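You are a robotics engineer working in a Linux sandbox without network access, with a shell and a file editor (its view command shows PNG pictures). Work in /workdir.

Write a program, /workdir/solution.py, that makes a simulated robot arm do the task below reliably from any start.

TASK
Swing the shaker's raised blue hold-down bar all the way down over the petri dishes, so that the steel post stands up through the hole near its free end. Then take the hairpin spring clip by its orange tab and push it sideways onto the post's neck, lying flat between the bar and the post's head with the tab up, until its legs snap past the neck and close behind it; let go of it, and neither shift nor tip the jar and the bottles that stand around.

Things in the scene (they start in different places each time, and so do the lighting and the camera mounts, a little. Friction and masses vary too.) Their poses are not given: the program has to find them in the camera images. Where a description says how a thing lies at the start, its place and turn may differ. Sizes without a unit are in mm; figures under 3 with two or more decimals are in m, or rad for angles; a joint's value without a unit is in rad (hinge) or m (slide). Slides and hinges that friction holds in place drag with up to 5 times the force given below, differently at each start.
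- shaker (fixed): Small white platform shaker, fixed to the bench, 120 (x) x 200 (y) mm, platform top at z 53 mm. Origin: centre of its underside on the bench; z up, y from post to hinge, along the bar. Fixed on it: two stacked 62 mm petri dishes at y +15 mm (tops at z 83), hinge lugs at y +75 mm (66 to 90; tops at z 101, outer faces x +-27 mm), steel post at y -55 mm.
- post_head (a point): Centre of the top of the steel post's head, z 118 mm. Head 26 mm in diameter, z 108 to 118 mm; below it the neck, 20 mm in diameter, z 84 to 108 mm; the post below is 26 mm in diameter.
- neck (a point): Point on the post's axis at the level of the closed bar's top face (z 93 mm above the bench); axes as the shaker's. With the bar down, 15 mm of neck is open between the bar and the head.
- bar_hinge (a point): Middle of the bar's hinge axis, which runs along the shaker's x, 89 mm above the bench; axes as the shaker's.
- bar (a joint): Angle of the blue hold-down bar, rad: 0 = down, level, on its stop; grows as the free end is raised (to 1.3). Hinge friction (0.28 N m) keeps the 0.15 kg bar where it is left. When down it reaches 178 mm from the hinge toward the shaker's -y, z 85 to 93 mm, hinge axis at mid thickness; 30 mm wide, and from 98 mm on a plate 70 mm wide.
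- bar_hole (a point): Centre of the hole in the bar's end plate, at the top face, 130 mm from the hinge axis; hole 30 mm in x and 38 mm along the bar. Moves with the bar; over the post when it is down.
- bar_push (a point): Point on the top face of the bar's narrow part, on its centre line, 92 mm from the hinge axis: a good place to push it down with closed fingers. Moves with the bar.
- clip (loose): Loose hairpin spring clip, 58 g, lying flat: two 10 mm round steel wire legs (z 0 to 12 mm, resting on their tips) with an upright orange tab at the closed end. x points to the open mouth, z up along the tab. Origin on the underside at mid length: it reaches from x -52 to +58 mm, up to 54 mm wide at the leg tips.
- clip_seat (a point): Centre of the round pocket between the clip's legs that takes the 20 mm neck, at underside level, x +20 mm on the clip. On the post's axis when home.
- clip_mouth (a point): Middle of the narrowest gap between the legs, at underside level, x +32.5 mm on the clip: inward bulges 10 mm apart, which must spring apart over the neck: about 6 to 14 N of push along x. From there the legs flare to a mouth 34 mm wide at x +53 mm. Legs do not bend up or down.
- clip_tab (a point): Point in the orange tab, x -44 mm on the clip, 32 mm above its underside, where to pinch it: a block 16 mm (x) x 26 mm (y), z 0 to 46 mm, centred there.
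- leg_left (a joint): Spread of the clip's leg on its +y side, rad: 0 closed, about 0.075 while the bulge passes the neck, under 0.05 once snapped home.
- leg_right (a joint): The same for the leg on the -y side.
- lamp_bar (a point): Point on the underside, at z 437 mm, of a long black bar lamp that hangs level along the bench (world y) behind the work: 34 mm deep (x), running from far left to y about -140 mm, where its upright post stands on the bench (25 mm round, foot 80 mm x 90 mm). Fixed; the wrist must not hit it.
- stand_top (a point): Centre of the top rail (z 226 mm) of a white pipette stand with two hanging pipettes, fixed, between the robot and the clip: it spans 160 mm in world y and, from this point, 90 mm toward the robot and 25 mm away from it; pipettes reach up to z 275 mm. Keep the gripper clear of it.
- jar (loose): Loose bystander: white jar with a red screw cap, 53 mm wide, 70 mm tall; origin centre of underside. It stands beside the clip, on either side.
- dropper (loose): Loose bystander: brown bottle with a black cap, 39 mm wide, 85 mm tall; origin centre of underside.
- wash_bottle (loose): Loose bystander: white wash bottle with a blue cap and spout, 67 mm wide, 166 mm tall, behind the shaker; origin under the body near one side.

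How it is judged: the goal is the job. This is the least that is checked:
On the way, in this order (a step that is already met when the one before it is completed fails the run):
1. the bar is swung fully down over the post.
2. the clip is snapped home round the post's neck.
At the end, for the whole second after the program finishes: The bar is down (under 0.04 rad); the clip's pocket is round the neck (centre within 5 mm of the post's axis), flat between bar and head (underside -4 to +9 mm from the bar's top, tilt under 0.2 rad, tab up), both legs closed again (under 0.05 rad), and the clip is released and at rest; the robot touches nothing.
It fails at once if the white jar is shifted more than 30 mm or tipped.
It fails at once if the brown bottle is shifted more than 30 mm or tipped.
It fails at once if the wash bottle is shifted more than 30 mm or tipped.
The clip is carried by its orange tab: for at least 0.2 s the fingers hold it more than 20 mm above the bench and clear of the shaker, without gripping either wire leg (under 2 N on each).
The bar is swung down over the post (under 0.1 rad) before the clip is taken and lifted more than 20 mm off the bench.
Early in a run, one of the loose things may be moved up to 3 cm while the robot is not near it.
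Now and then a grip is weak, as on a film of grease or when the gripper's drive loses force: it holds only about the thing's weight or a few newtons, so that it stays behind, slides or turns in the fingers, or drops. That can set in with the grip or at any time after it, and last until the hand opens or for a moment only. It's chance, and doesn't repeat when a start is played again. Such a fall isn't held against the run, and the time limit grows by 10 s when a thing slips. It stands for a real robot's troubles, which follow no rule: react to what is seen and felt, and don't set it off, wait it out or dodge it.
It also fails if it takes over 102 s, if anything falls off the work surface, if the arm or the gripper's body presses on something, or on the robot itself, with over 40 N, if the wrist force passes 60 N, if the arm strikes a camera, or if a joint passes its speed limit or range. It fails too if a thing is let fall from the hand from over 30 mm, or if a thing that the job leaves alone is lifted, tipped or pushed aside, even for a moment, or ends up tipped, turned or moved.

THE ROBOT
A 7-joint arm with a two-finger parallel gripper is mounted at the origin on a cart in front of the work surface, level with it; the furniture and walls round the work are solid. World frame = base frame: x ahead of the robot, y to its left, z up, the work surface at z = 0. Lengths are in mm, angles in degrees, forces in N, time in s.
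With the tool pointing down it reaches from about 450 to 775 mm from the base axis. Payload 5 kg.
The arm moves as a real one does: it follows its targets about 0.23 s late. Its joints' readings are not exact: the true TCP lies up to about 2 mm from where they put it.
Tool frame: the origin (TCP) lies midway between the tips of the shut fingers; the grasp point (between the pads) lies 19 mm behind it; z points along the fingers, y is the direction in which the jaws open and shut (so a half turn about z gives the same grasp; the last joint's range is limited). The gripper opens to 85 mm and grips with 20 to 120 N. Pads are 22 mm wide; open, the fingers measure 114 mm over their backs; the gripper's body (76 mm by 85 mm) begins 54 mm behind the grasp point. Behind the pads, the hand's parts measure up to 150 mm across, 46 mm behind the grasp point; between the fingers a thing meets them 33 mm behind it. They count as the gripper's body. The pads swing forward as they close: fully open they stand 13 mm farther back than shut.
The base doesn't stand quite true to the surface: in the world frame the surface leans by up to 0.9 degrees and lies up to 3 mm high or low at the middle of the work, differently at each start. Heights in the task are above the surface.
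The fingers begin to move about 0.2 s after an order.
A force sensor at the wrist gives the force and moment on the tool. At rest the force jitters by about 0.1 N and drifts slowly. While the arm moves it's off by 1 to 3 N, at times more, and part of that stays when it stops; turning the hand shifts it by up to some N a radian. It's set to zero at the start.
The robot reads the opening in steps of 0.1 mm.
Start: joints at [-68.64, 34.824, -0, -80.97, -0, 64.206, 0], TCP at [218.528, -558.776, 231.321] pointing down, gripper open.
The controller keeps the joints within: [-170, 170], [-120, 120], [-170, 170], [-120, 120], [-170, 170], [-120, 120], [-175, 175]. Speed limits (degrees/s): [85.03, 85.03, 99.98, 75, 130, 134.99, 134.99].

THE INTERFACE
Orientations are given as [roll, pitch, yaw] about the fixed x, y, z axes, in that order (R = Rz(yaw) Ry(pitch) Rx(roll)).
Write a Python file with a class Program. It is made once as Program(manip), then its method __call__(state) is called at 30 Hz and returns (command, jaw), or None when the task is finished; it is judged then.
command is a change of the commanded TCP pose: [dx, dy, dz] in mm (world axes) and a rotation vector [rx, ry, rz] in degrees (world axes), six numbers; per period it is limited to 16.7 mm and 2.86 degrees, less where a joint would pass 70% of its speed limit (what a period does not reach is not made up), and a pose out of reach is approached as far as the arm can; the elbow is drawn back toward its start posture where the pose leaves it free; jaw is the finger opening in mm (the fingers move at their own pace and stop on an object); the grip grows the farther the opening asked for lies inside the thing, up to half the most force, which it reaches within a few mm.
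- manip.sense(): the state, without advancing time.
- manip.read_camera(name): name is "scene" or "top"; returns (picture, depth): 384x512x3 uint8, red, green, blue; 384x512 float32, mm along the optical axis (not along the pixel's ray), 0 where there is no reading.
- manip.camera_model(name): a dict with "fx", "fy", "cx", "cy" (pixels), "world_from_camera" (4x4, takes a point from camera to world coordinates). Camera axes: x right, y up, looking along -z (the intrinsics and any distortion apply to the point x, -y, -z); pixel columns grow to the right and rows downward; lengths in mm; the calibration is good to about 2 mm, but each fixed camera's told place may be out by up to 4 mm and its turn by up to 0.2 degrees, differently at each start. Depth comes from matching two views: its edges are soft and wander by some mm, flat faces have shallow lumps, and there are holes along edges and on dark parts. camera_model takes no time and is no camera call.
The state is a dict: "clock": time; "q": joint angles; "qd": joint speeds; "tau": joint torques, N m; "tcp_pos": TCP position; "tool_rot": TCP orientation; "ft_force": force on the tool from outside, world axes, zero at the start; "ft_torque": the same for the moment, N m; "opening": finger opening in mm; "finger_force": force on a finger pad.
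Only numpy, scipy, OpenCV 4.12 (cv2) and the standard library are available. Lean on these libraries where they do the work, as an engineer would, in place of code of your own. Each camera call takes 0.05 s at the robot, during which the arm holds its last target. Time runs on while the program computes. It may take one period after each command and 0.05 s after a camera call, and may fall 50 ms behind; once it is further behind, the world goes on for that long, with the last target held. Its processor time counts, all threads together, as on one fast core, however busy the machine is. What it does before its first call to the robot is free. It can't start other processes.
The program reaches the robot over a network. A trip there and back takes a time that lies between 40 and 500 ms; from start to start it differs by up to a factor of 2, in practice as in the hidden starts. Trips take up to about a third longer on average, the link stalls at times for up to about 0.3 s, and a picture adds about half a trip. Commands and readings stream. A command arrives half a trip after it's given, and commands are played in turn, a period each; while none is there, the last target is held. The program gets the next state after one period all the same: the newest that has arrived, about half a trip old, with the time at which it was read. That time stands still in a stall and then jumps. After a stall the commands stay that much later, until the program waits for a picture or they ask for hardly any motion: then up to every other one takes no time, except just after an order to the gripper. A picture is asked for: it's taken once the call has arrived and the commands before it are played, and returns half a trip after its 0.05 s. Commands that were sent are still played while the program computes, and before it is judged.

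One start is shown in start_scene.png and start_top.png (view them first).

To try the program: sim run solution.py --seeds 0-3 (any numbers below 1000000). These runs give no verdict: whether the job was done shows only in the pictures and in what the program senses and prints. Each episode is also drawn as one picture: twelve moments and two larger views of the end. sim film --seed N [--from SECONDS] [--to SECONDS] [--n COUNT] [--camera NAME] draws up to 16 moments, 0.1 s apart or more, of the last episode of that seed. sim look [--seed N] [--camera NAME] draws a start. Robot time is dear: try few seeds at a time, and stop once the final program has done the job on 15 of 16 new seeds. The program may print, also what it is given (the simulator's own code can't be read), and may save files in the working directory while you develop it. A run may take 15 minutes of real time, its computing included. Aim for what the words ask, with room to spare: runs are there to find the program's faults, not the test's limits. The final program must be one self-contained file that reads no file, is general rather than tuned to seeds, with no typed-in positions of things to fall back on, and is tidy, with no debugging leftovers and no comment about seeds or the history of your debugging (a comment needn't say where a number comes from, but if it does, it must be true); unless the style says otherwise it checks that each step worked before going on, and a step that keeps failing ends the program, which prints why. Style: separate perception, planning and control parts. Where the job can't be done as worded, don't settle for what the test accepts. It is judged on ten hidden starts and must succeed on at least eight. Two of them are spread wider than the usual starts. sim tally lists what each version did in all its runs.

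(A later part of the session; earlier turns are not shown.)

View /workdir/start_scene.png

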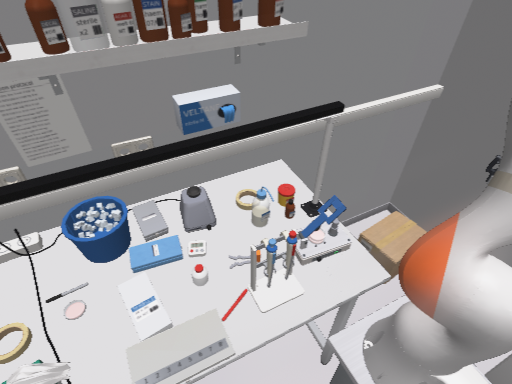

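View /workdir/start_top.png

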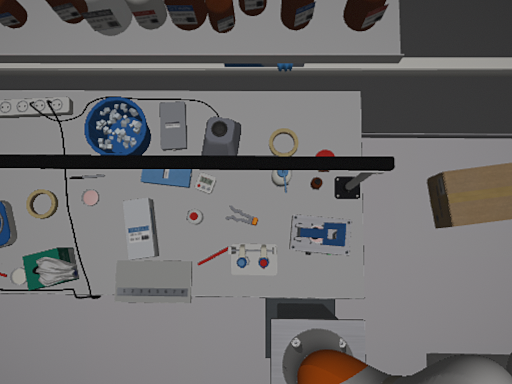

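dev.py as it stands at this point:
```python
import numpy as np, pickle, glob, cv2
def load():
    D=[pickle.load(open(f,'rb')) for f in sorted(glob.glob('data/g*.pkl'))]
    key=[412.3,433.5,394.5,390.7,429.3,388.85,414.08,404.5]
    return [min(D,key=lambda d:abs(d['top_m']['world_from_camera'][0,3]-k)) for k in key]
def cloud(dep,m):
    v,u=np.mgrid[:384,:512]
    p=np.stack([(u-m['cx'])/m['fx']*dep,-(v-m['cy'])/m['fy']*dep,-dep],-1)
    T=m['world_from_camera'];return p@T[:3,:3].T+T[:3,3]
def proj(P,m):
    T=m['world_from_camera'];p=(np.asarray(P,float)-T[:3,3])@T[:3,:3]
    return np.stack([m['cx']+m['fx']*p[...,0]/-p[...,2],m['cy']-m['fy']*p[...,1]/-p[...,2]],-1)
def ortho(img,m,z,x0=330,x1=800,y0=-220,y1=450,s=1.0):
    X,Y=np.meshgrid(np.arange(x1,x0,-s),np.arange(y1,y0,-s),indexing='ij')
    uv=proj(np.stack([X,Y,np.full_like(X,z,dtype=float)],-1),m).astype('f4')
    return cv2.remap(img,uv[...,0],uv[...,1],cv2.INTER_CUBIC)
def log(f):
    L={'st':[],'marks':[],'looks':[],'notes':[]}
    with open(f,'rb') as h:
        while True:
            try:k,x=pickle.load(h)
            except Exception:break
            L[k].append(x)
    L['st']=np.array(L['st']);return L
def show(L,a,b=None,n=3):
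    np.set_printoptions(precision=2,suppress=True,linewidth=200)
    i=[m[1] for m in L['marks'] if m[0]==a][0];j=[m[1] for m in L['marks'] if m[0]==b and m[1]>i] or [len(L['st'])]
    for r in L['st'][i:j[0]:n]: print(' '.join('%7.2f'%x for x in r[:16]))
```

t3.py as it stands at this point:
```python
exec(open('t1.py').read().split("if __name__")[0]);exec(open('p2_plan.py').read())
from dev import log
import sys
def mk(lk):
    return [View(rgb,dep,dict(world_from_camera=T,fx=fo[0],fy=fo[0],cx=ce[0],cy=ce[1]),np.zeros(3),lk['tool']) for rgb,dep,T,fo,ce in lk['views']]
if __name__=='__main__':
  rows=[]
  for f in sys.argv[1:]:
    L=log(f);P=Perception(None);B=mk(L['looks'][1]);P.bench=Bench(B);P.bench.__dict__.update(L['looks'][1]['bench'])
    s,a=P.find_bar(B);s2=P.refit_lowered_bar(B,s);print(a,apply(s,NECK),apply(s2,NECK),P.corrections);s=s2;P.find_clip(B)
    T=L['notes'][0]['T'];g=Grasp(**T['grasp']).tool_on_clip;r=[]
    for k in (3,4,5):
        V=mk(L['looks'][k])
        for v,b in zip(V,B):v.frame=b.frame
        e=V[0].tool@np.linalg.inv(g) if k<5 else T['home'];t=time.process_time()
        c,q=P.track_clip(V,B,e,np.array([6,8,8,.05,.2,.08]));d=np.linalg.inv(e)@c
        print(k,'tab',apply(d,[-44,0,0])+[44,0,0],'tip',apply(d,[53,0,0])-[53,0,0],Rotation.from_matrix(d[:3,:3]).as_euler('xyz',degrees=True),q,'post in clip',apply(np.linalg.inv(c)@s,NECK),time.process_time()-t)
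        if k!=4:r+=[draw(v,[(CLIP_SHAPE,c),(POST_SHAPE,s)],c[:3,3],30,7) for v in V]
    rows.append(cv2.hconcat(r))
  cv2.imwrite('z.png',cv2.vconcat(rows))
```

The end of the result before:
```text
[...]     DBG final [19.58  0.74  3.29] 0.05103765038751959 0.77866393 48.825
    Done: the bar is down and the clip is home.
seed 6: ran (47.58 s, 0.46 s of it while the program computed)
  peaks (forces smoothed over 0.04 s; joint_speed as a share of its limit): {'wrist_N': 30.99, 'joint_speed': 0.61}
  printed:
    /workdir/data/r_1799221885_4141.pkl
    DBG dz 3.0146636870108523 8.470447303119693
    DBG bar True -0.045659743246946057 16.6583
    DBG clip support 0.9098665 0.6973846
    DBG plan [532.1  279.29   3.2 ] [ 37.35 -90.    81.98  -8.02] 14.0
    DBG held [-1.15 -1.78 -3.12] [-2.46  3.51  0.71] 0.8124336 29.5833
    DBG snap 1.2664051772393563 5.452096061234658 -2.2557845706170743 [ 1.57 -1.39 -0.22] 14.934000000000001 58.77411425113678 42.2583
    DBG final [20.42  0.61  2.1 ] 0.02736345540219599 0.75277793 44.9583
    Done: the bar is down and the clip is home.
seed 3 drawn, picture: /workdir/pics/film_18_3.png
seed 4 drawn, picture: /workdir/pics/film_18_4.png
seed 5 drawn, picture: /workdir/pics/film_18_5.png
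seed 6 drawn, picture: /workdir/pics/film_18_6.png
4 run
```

```bash
cd /workdir; cat > t4.py <<'E'
exec(open('t3.py').read().split("if __name__=='__main__':\n  rows=[]\n  for f")[0])
rows=[]
for f in sys.argv[1:]:
    L=log(f);P=Perception(None);B=mk(L['looks'][1]);P.bench=Bench(B);P.bench.__dict__.update(L['looks'][1]['bench'])
    s,a=P.find_bar(B);s=P.refit_lowered_bar(B,s)
    g=GRASPS[0].tool_on_clip;V=mk(L['looks'][2])
    for v,b in zip(V,B):v.frame=b.frame
    e=V[0].tool@np.linalg.inv(g)
    c,q=P.track_clip(V,B,e,np.array([8,8,8,.05,.2,.08]));d=np.linalg.inv(e)@c
    print('tab',apply(d,[-44,0,0])+[44,0,0],'tip',apply(d,[53,0,0])-[53,0,0],Rotation.from_matrix(d[:3,:3]).as_euler('xyz',degrees=True),q)
    rows.append(cv2.hconcat([draw(v,it,c[:3,3],30,7) for v in V for it in ([],[(CLIP_SHAPE,c),(POST_SHAPE,s)])]))
cv2.imwrite('z.png',cv2.vconcat(rows))
E
python3 t4.py data/r_1799221885_4141.pkl data/r_1799221884_3889.pkl data/r_1799221884_4293.pkl;  python3 -c "
from dev import *
L=log('data/r_1799221884_3889.pkl');show(L,'carry','snap',6);print();L=log('data/r_1799221885_4141.pkl');show(L,'carry','release',12)"
```

View /workdir/z.png

```text
tab [-1.   -2.72  1.56] tip [-1.19 -1.52 -4.38] [-2.46  3.51  0.71] 0.8124336
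tab [ 0.11 -0.95 -5.41] tip [ 0.07 -1.02 -8.25] [-0.8   1.67 -0.04] 0.84338534
tab [1.04 0.68 0.64] tip [ 1.03  0.96 -0.48] [-3.54  0.66  0.16] 0.788784
  27.45  450.52  285.66   21.32  450.37  285.59   21.17    1.78   -0.77    5.92   -0.11   -0.11   -0.01   14.93   58.83    0.00
  27.69  450.51  285.66   21.32  450.37  285.47   39.06    1.82   -0.80    5.67   -0.11   -0.11   -0.00   14.93   58.82    0.00
  27.88  450.51  285.66   21.32  455.66  285.32   80.62    1.68   -0.85    5.53   -0.11   -0.11   -0.01   14.93   58.81    0.00
  28.08  450.30  285.49   23.59  477.51  285.32  118.08    1.46   -0.65   -1.27   -0.04   -0.10   -0.01   14.93   58.42    0.00
  28.23  450.35  285.50   36.07  486.75  285.32  153.23    2.10   -0.48   -1.96   -0.05   -0.09   -0.02   14.93   58.42    0.00
  28.47  457.75  285.79   75.11  486.75  285.32  163.16    0.80   -0.53   -1.05   -0.03   -0.06   -0.01   14.93   58.43    0.00
  28.64  472.45  285.92  107.56  486.75  285.32  163.16    1.38   -0.49   -0.73   -0.04   -0.13   -0.01   14.93   58.43    0.00
  28.88  484.16  285.85  145.69  486.75  285.32  163.16    2.04   -0.30    0.60   -0.03   -0.11   -0.01   14.93   58.43    0.00
  29.07  486.14  285.56  158.78  486.75  285.32  163.16    2.08   -1.08   -1.40   -0.05   -0.10   -0.03   14.93   58.41    0.00
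  29.27  486.54  285.34  162.20  486.75  285.32  163.16    1.54    0.11   -0.83   -0.02   -0.06   -0.02   14.93   58.42    0.00
  29.48  486.62  285.28  162.85  486.75  285.32  163.16    0.87   -0.18   -0.21   -0.02   -0.06   -0.03   14.93   58.42    0.00
  29.69  486.65  285.27  163.00  486.75  285.32  163.16    0.42    0.05   -0.94   -0.02   -0.01   -0.02   14.93   58.42    0.00
  29.87  486.66  285.27  163.03  486.75  285.32  163.16    0.11   -0.17   -0.92   -0.02   -0.00   -0.02   14.93   58.42    0.00
  30.09  486.67  285.27  163.05  486.75  285.32  163.16   -0.00    0.39   -0.28   -0.04    0.03    0.00   14.93   58.42    0.00
  30.28  486.67  285.28  163.06  486.75  282.51  163.13   -0.16   -0.33    0.01   -0.04    0.02    0.00   14.93   58.42    0.00
  30.49  486.68  285.28  163.07  486.75  254.79  162.80   -0.56   -0.72   -0.51   -0.07    0.04    0.01   14.93   58.42    0.00
  30.67  486.68  285.24  163.08  486.75  209.11  162.25   -0.50    0.08   -0.35   -0.07    0.04    0.03   14.93   58.42    0.00
  30.83  486.62  281.94  163.01  486.75  163.12  161.70   -0.46    0.26   -0.43   -0.02    0.06    0.04   14.93   58.43    0.00
  31.09  487.16  250.40  162.73  486.75  117.12  161.15   -1.23   -0.42   -0.49   -0.07    0.08    0.08   14.93   58.43    0.00
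  31.29  487.59  208.95  162.26  486.72   71.12  160.60   -0.60   -1.84   -0.03   -0.11    0.07    0.07   14.93   58.43    0.00
  31.49  487.76  163.87  161.71  482.80   25.55  160.05   -0.49   -1.37   -1.20   -0.11    0.06    0.05   14.93   58.43    0.00
  31.69  487.81  118.06  161.15  472.90  -19.31  159.52   -0.30   -1.93   -0.97   -0.11    0.07    0.06   14.93   58.43    0.00
  31.89  487.20   72.17  160.59  462.25  -64.05  158.99   -1.01   -1.86   -0.21   -0.13    0.04    0.07   14.93   58.43    0.00
  32.08  483.17   30.37  160.09  451.62 -108.72  158.15   -0.81   -1.47   -0.76   -0.11    0.02    0.04   14.93   58.43    0.00
  32.23  476.56   -5.37  159.67  445.01 -136.53  145.51   -0.16   -0.30   -0.90   -0.11    0.05    0.06   14.93   58.43    0.00
  32.49  463.49  -63.26  158.98  444.35 -139.33  137.10   -0.41   -1.50   -0.28   -0.11    0.07    0.06   14.93   58.43    0.00
  32.69  453.49 -105.27  155.65  444.35 -139.33  137.10   -1.47   -2.50    0.10   -0.16    0.07    0.05   14.93   58.43    0.00
  32.88  447.34 -128.92  146.22  444.35 -139.33  137.10   -1.21   -2.48   -1.28   -0.18    0.08    0.06   14.93   58.43    0.00
  33.03  445.21 -136.20  140.16  444.35 -139.33  137.10   -1.15   -1.72   -0.89   -0.12    0.06    0.05   14.93   58.43    0.00
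  33.29  444.45 -138.92  137.50  444.35 -139.33  137.10   -0.52   -1.47   -0.21   -0.10    0.03    0.04   15.96    3.85    0.00
  34.69  444.33 -139.33  137.09  444.37 -139.03  136.51   -0.56   -1.34   -0.70   -0.11    0.03    0.05   14.59   64.83    0.00
  34.92  444.33 -139.33  137.09  444.57 -135.74  129.96   -0.63   -1.39   -0.67   -0.12    0.04    0.05   14.59   64.83    0.00
  35.08  444.34 -139.33  137.08  444.80 -131.80  122.12   -0.74   -1.29   -0.60   -0.11    0.04    0.05   14.59   64.83    0.00
  35.31  444.43 -138.35  135.11  444.84 -131.16  120.85   -0.59   -1.50   -0.21   -0.12    0.06    0.05   14.59   64.83    0.00
  35.51  444.60 -135.41  129.27  444.84 -131.16  120.85   -0.68   -1.23   -0.51   -0.10    0.06    0.06   14.59   64.83    0.00
  35.73  444.74 -132.38  123.28  444.84 -131.16  120.85   -0.99   -1.10   -0.27   -0.09    0.07    0.06   14.59   64.83    0.00
  35.92  444.80 -131.42  121.37  444.84 -131.16  120.75   -1.01   -1.20   -0.64   -0.12    0.05    0.06   14.59   64.83    0.00
  36.12  444.82 -131.22  120.95  444.84 -131.16  120.20   -0.75   -1.18   -0.59   -0.10    0.05    0.06   14.59   64.83    0.00
  36.33  444.82 -131.17  120.85  444.84 -131.15  119.65   -0.77   -1.16   -0.38   -0.10    0.04    0.05   14.59   64.83    0.00
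  36.52  444.83 -131.16  120.62  444.84 -131.14  119.10   -0.73   -1.31   -0.55   -0.12    0.04    0.04   14.59   64.83    0.00
  36.72  444.82 -131.15  120.18  444.84 -131.14  118.56   -0.91   -1.35   -0.52   -0.11    0.05    0.05   14.59   64.83    0.00
  36.92  444.82 -131.15  119.65  444.84 -131.13  118.02   -0.92   -1.48   -0.51   -0.13    0.06    0.06   14.59   64.83    0.00
  37.12  444.83 -131.14  119.11  444.84 -131.13  117.54   -0.91   -1.40   -0.68   -0.11    0.06    0.07   14.59   64.83    0.00
  37.19  444.82 -131.14  118.90  444.84 -131.12  117.27   -0.97   -1.39   -0.62   -0.12    0.06    0.06   14.59   64.83    0.00
  37.48  444.82 -131.13  118.15  444.84 -131.12  116.91   -1.03   -1.54   -0.65   -0.12    0.07    0.07   14.59   64.83    0.00
  37.73  444.82 -131.13  117.82  444.84 -131.11  116.36   -0.91   -1.53   -0.53   -0.13    0.06    0.06   14.59   64.83    0.00
  37.90  444.82 -131.12  117.50  444.84 -131.11  115.87   -0.81   -1.50   -0.54   -0.12    0.05    0.06   14.59   64.83    0.00
  38.07  444.83 -131.12  117.31  444.84 -131.10  115.68   -0.75   -1.52   -0.49   -0.12    0.05    0.05   14.59   64.83    0.00
  38.33  444.83 -131.11  116.78  444.84 -131.10  115.21   -0.92   -1.55   -0.50   -0.11    0.06    0.06   14.59   64.83    0.00
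  38.52  444.82 -131.11  116.27  444.84 -131.09  114.66   -0.96   -1.64   -0.60   -0.13    0.06    0.06   14.59   64.83    0.00
  38.68  444.82 -131.10  115.94  444.84 -131.09  114.31   -0.99   -1.63   -0.67   -0.13    0.07    0.07   14.59   64.83    0.00
  38.87  444.82 -131.10  115.63  444.84 -131.08  114.00   -1.01   -1.55   -0.67   -0.13    0.06    0.07   14.59   64.83    0.00
  39.12  444.82 -131.09  115.01  444.84 -131.08  113.51   -0.86   -1.65   -0.43   -0.12    0.06    0.05   14.59   64.83    0.00
  39.33  444.83 -131.09  114.50  444.84 -131.07  112.96   -1.05   -1.58   -0.16   -0.10    0.06    0.07   14.59   64.93    0.00
  39.52  444.86 -131.10  114.09  444.84 -131.07  112.85   -1.14   -1.70    1.38   -0.02    0.05    0.07   14.59   65.19    0.00
  39.71  444.90 -131.11  113.62  444.84 -131.09  114.22   -1.25   -2.06    3.32    0.09    0.03    0.07   14.59   65.47    0.00
  39.92  444.94 -131.13  113.17  444.84 -131.10  115.67   -1.48   -2.46    5.18    0.18    0.03    0.08   14.59   65.75    0.00
  40.11  444.93 -131.11  113.31  445.05 -130.01  115.70   -1.04   -1.77    3.89    0.26    0.01    0.07   14.59   65.62    0.00
  40.33  444.85 -131.08  114.54  445.96 -125.21  115.75   -0.88   -1.44   -0.31   -0.10    0.05    0.06   14.59   64.94    0.00
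  40.51  444.85 -130.96  115.35  447.06 -119.42  115.82   -1.10   -1.63   -0.29   -0.12    0.07    0.06   14.59   64.93    0.00
  40.72  445.17 -129.31  115.63  447.62 -116.48  115.86   -0.95   -1.80   -0.25   -0.12    0.07    0.07   14.59   64.93    0.00
  40.91  445.96 -125.15  115.73  447.64 -116.37  115.86   -1.34   -1.43   -0.19   -0.12    0.08    0.08   14.59   64.93    0.00
  41.12  446.98 -119.80  115.80  447.64 -116.37  115.86   -0.85   -1.16    0.02   -0.09    0.06    0.05   14.59   64.93    0.00
  41.32  447.46 -117.27  115.84  447.64 -116.37  115.86   -0.68   -1.36   -0.37   -0.10    0.04    0.05   14.59   64.93    0.00

  25.12  497.48  252.60   24.60  497.32  252.54   24.46   -0.61   -0.17    4.89   -0.02    0.00   -0.00   14.93   59.05    0.00
  25.52  497.47  252.60   24.60  494.19  252.48   85.09   -0.65   -0.12    4.84   -0.02    0.01   -0.00   14.93   59.04    0.00
  25.95  496.82  252.60   56.29  478.84  252.47  161.26   -0.40    0.34   -1.10   -0.01    0.02   -0.00   14.93   58.43    0.00
  26.33  483.36  252.90  130.60  478.84  252.47  166.64   -0.99    0.69   -0.76   -0.00    0.05   -0.01   14.93   58.44    0.00
  26.73  479.05  252.59  163.81  478.84  220.12  166.55   -1.11    0.44   -0.44   -0.01    0.04   -0.02   14.93   58.41    0.00
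  27.15  478.78  246.04  166.42  478.84  128.32  166.30   -1.65    2.11   -0.44    0.06    0.06   -0.04   14.93   58.42    0.00
  27.51  479.64  186.97  166.47  478.82   36.32  166.05   -3.13    0.49   -1.14   -0.01    0.07   -0.06   14.93   58.43    0.00
  27.95  479.93   87.11  166.19  467.15  -54.55  165.92   -2.33   -0.81   -0.65   -0.02    0.06   -0.05   14.93   58.43    0.00
  28.34  476.34   -2.60  165.96  448.76 -144.64  165.62   -0.67   -0.49   -0.40   -0.02    0.04   -0.06   14.93   58.43    0.00
  28.74  460.33  -93.05  165.88  442.35 -176.23  144.84   -2.73    0.44   -1.35   -0.03    0.07   -0.06   14.93   58.43    0.00
  29.13  445.39 -164.03  155.01  442.35 -176.23  144.84   -3.09   -1.54   -1.13   -0.11    0.08   -0.05   14.93   58.43    0.00
  29.55  442.45 -175.76  145.30  442.35 -176.23  144.84   -2.51   -0.17   -0.63   -0.03    0.06   -0.06   14.93   58.44    0.00
  30.99  442.34 -176.23  144.82  442.14 -174.36  138.91   -2.55   -0.06   -0.34   -0.03    0.07   -0.06   14.93   58.44    0.00
  31.40  442.32 -175.71  143.23  441.47 -168.45  120.21   -2.69   -0.16   -0.36   -0.04    0.06   -0.06   14.93   58.44    0.00
  31.81  441.69 -170.52  126.71  441.44 -168.18  119.33   -3.23   -0.34   -0.61   -0.08    0.08   -0.05   14.93   58.43    0.00
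  32.16  441.43 -168.37  119.92  441.44 -168.18  119.33   -2.66   -0.12   -0.35   -0.11    0.09   -0.06   14.93   58.43    0.00
  32.59  441.43 -168.17  119.34  441.43 -168.17  118.23   -2.81   -0.15   -0.05   -0.11    0.10   -0.06   14.93   58.43    0.00
  32.99  441.42 -168.18  118.69  441.42 -168.17  117.15   -2.70   -0.03   -0.25   -0.11    0.09   -0.06   14.93   58.43    0.00
  33.39  441.41 -168.17  117.62  441.41 -168.17  116.07   -2.66   -0.20   -0.40   -0.11    0.10   -0.06   14.93   58.43    0.00
  33.79  441.40 -168.17  116.53  441.40 -168.16  114.99   -2.72   -0.16    0.01   -0.12    0.10   -0.05   14.93   58.43    0.00
  34.18  441.39 -168.16  115.48  441.39 -168.16  113.95   -2.43   -0.31    0.01   -0.11    0.09   -0.04   14.93   58.43    0.00
  34.61  441.38 -168.15  114.38  441.38 -168.16  112.86   -2.45   -0.07   -0.28   -0.10    0.09   -0.05   14.93   58.43    0.00
  35.02  441.37 -168.16  113.25  441.37 -168.16  111.82   -2.75   -0.28   -0.38   -0.11    0.09   -0.05   14.93   58.43    0.00
  35.42  441.36 -168.15  112.20  441.37 -168.15  111.33   -2.73   -0.05   -0.51   -0.10    0.09   -0.06   14.93   58.43    0.00
  35.82  441.36 -168.15  111.41  441.39 -168.16  113.98   -2.73   -0.19    0.25   -0.04    0.10   -0.05   14.93   58.55    0.00
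  36.22  441.35 -168.15  112.19  441.51 -167.51  116.53   -2.67   -0.14   -0.30   -0.10    0.09   -0.06   14.93   58.43    0.00
  36.59  441.41 -168.10  115.82  442.95 -157.28  116.55   -2.57   -0.35   -0.74   -0.11    0.07   -0.05   14.93   58.43    0.00
  37.00  441.76 -165.62  116.49  443.51 -153.32  116.55   -2.26   -0.33   -0.29   -0.12    0.08   -0.04   14.93   58.43    0.00
  37.41  443.11 -156.13  116.54  443.51 -153.32  116.55   -2.65   -0.35   -0.61   -0.10    0.08   -0.04   14.93   58.43    0.00
  37.77  443.47 -153.49  116.54  443.61 -152.57  116.55   -2.82   -0.33   -0.61   -0.11    0.09   -0.05   14.93   58.43    0.00
  38.20  443.51 -153.19  116.54  444.18 -148.54  116.56   -2.76   -0.46   -0.52   -0.11    0.08   -0.05   14.93   58.43    0.00
  38.61  443.99 -149.79  116.54  444.66 -145.15  116.56   -2.70   -0.14   -0.25   -0.10    0.09   -0.06   14.93   58.43    0.00
  39.00  444.47 -147.16  116.56  445.03 -142.53  116.57   -2.06   -1.24   -0.88   -0.44   -0.09   -0.16   14.93   58.43    0.00
  39.41  444.89 -144.14  116.57  445.46 -139.48  116.57   -2.68   -3.81   -1.41   -1.01    0.04   -0.13   14.93   58.46    0.00
  39.76  445.29 -141.51  116.58  445.83 -136.85  116.58   -2.95   -5.65   -1.15   -1.39    0.10   -0.11   14.93   58.53    0.00
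  40.19  445.74 -138.28  116.58  446.29 -133.62  116.58   -2.47   -3.75   -0.91   -0.98    0.01   -0.12   14.93   58.53    0.00
  40.56  446.12 -135.41  116.58  446.69 -130.76  116.58   -1.96   -1.43   -1.42   -0.50   -0.08   -0.14   14.93   58.56    0.00
  40.98  446.57 -132.07  116.57  447.16 -127.41  116.59   -1.40   -0.23   -1.96   -0.20   -0.16   -0.16   14.93   58.54    0.00
  41.41  447.01 -128.87  116.56  447.61 -124.22  116.59   -1.29    0.76   -1.81    0.00   -0.20   -0.15   14.93   58.52    0.00
  41.81  447.48 -125.54  116.57  448.08 -120.88  116.60   -0.95    1.66   -1.72    0.16   -0.24   -0.17   14.93   58.55    0.00
  42.20  448.02 -122.33  116.62  448.28 -119.46  116.60   -1.03    0.17   -0.83   -0.05   -0.27   -0.18   14.93   58.73    0.00
```

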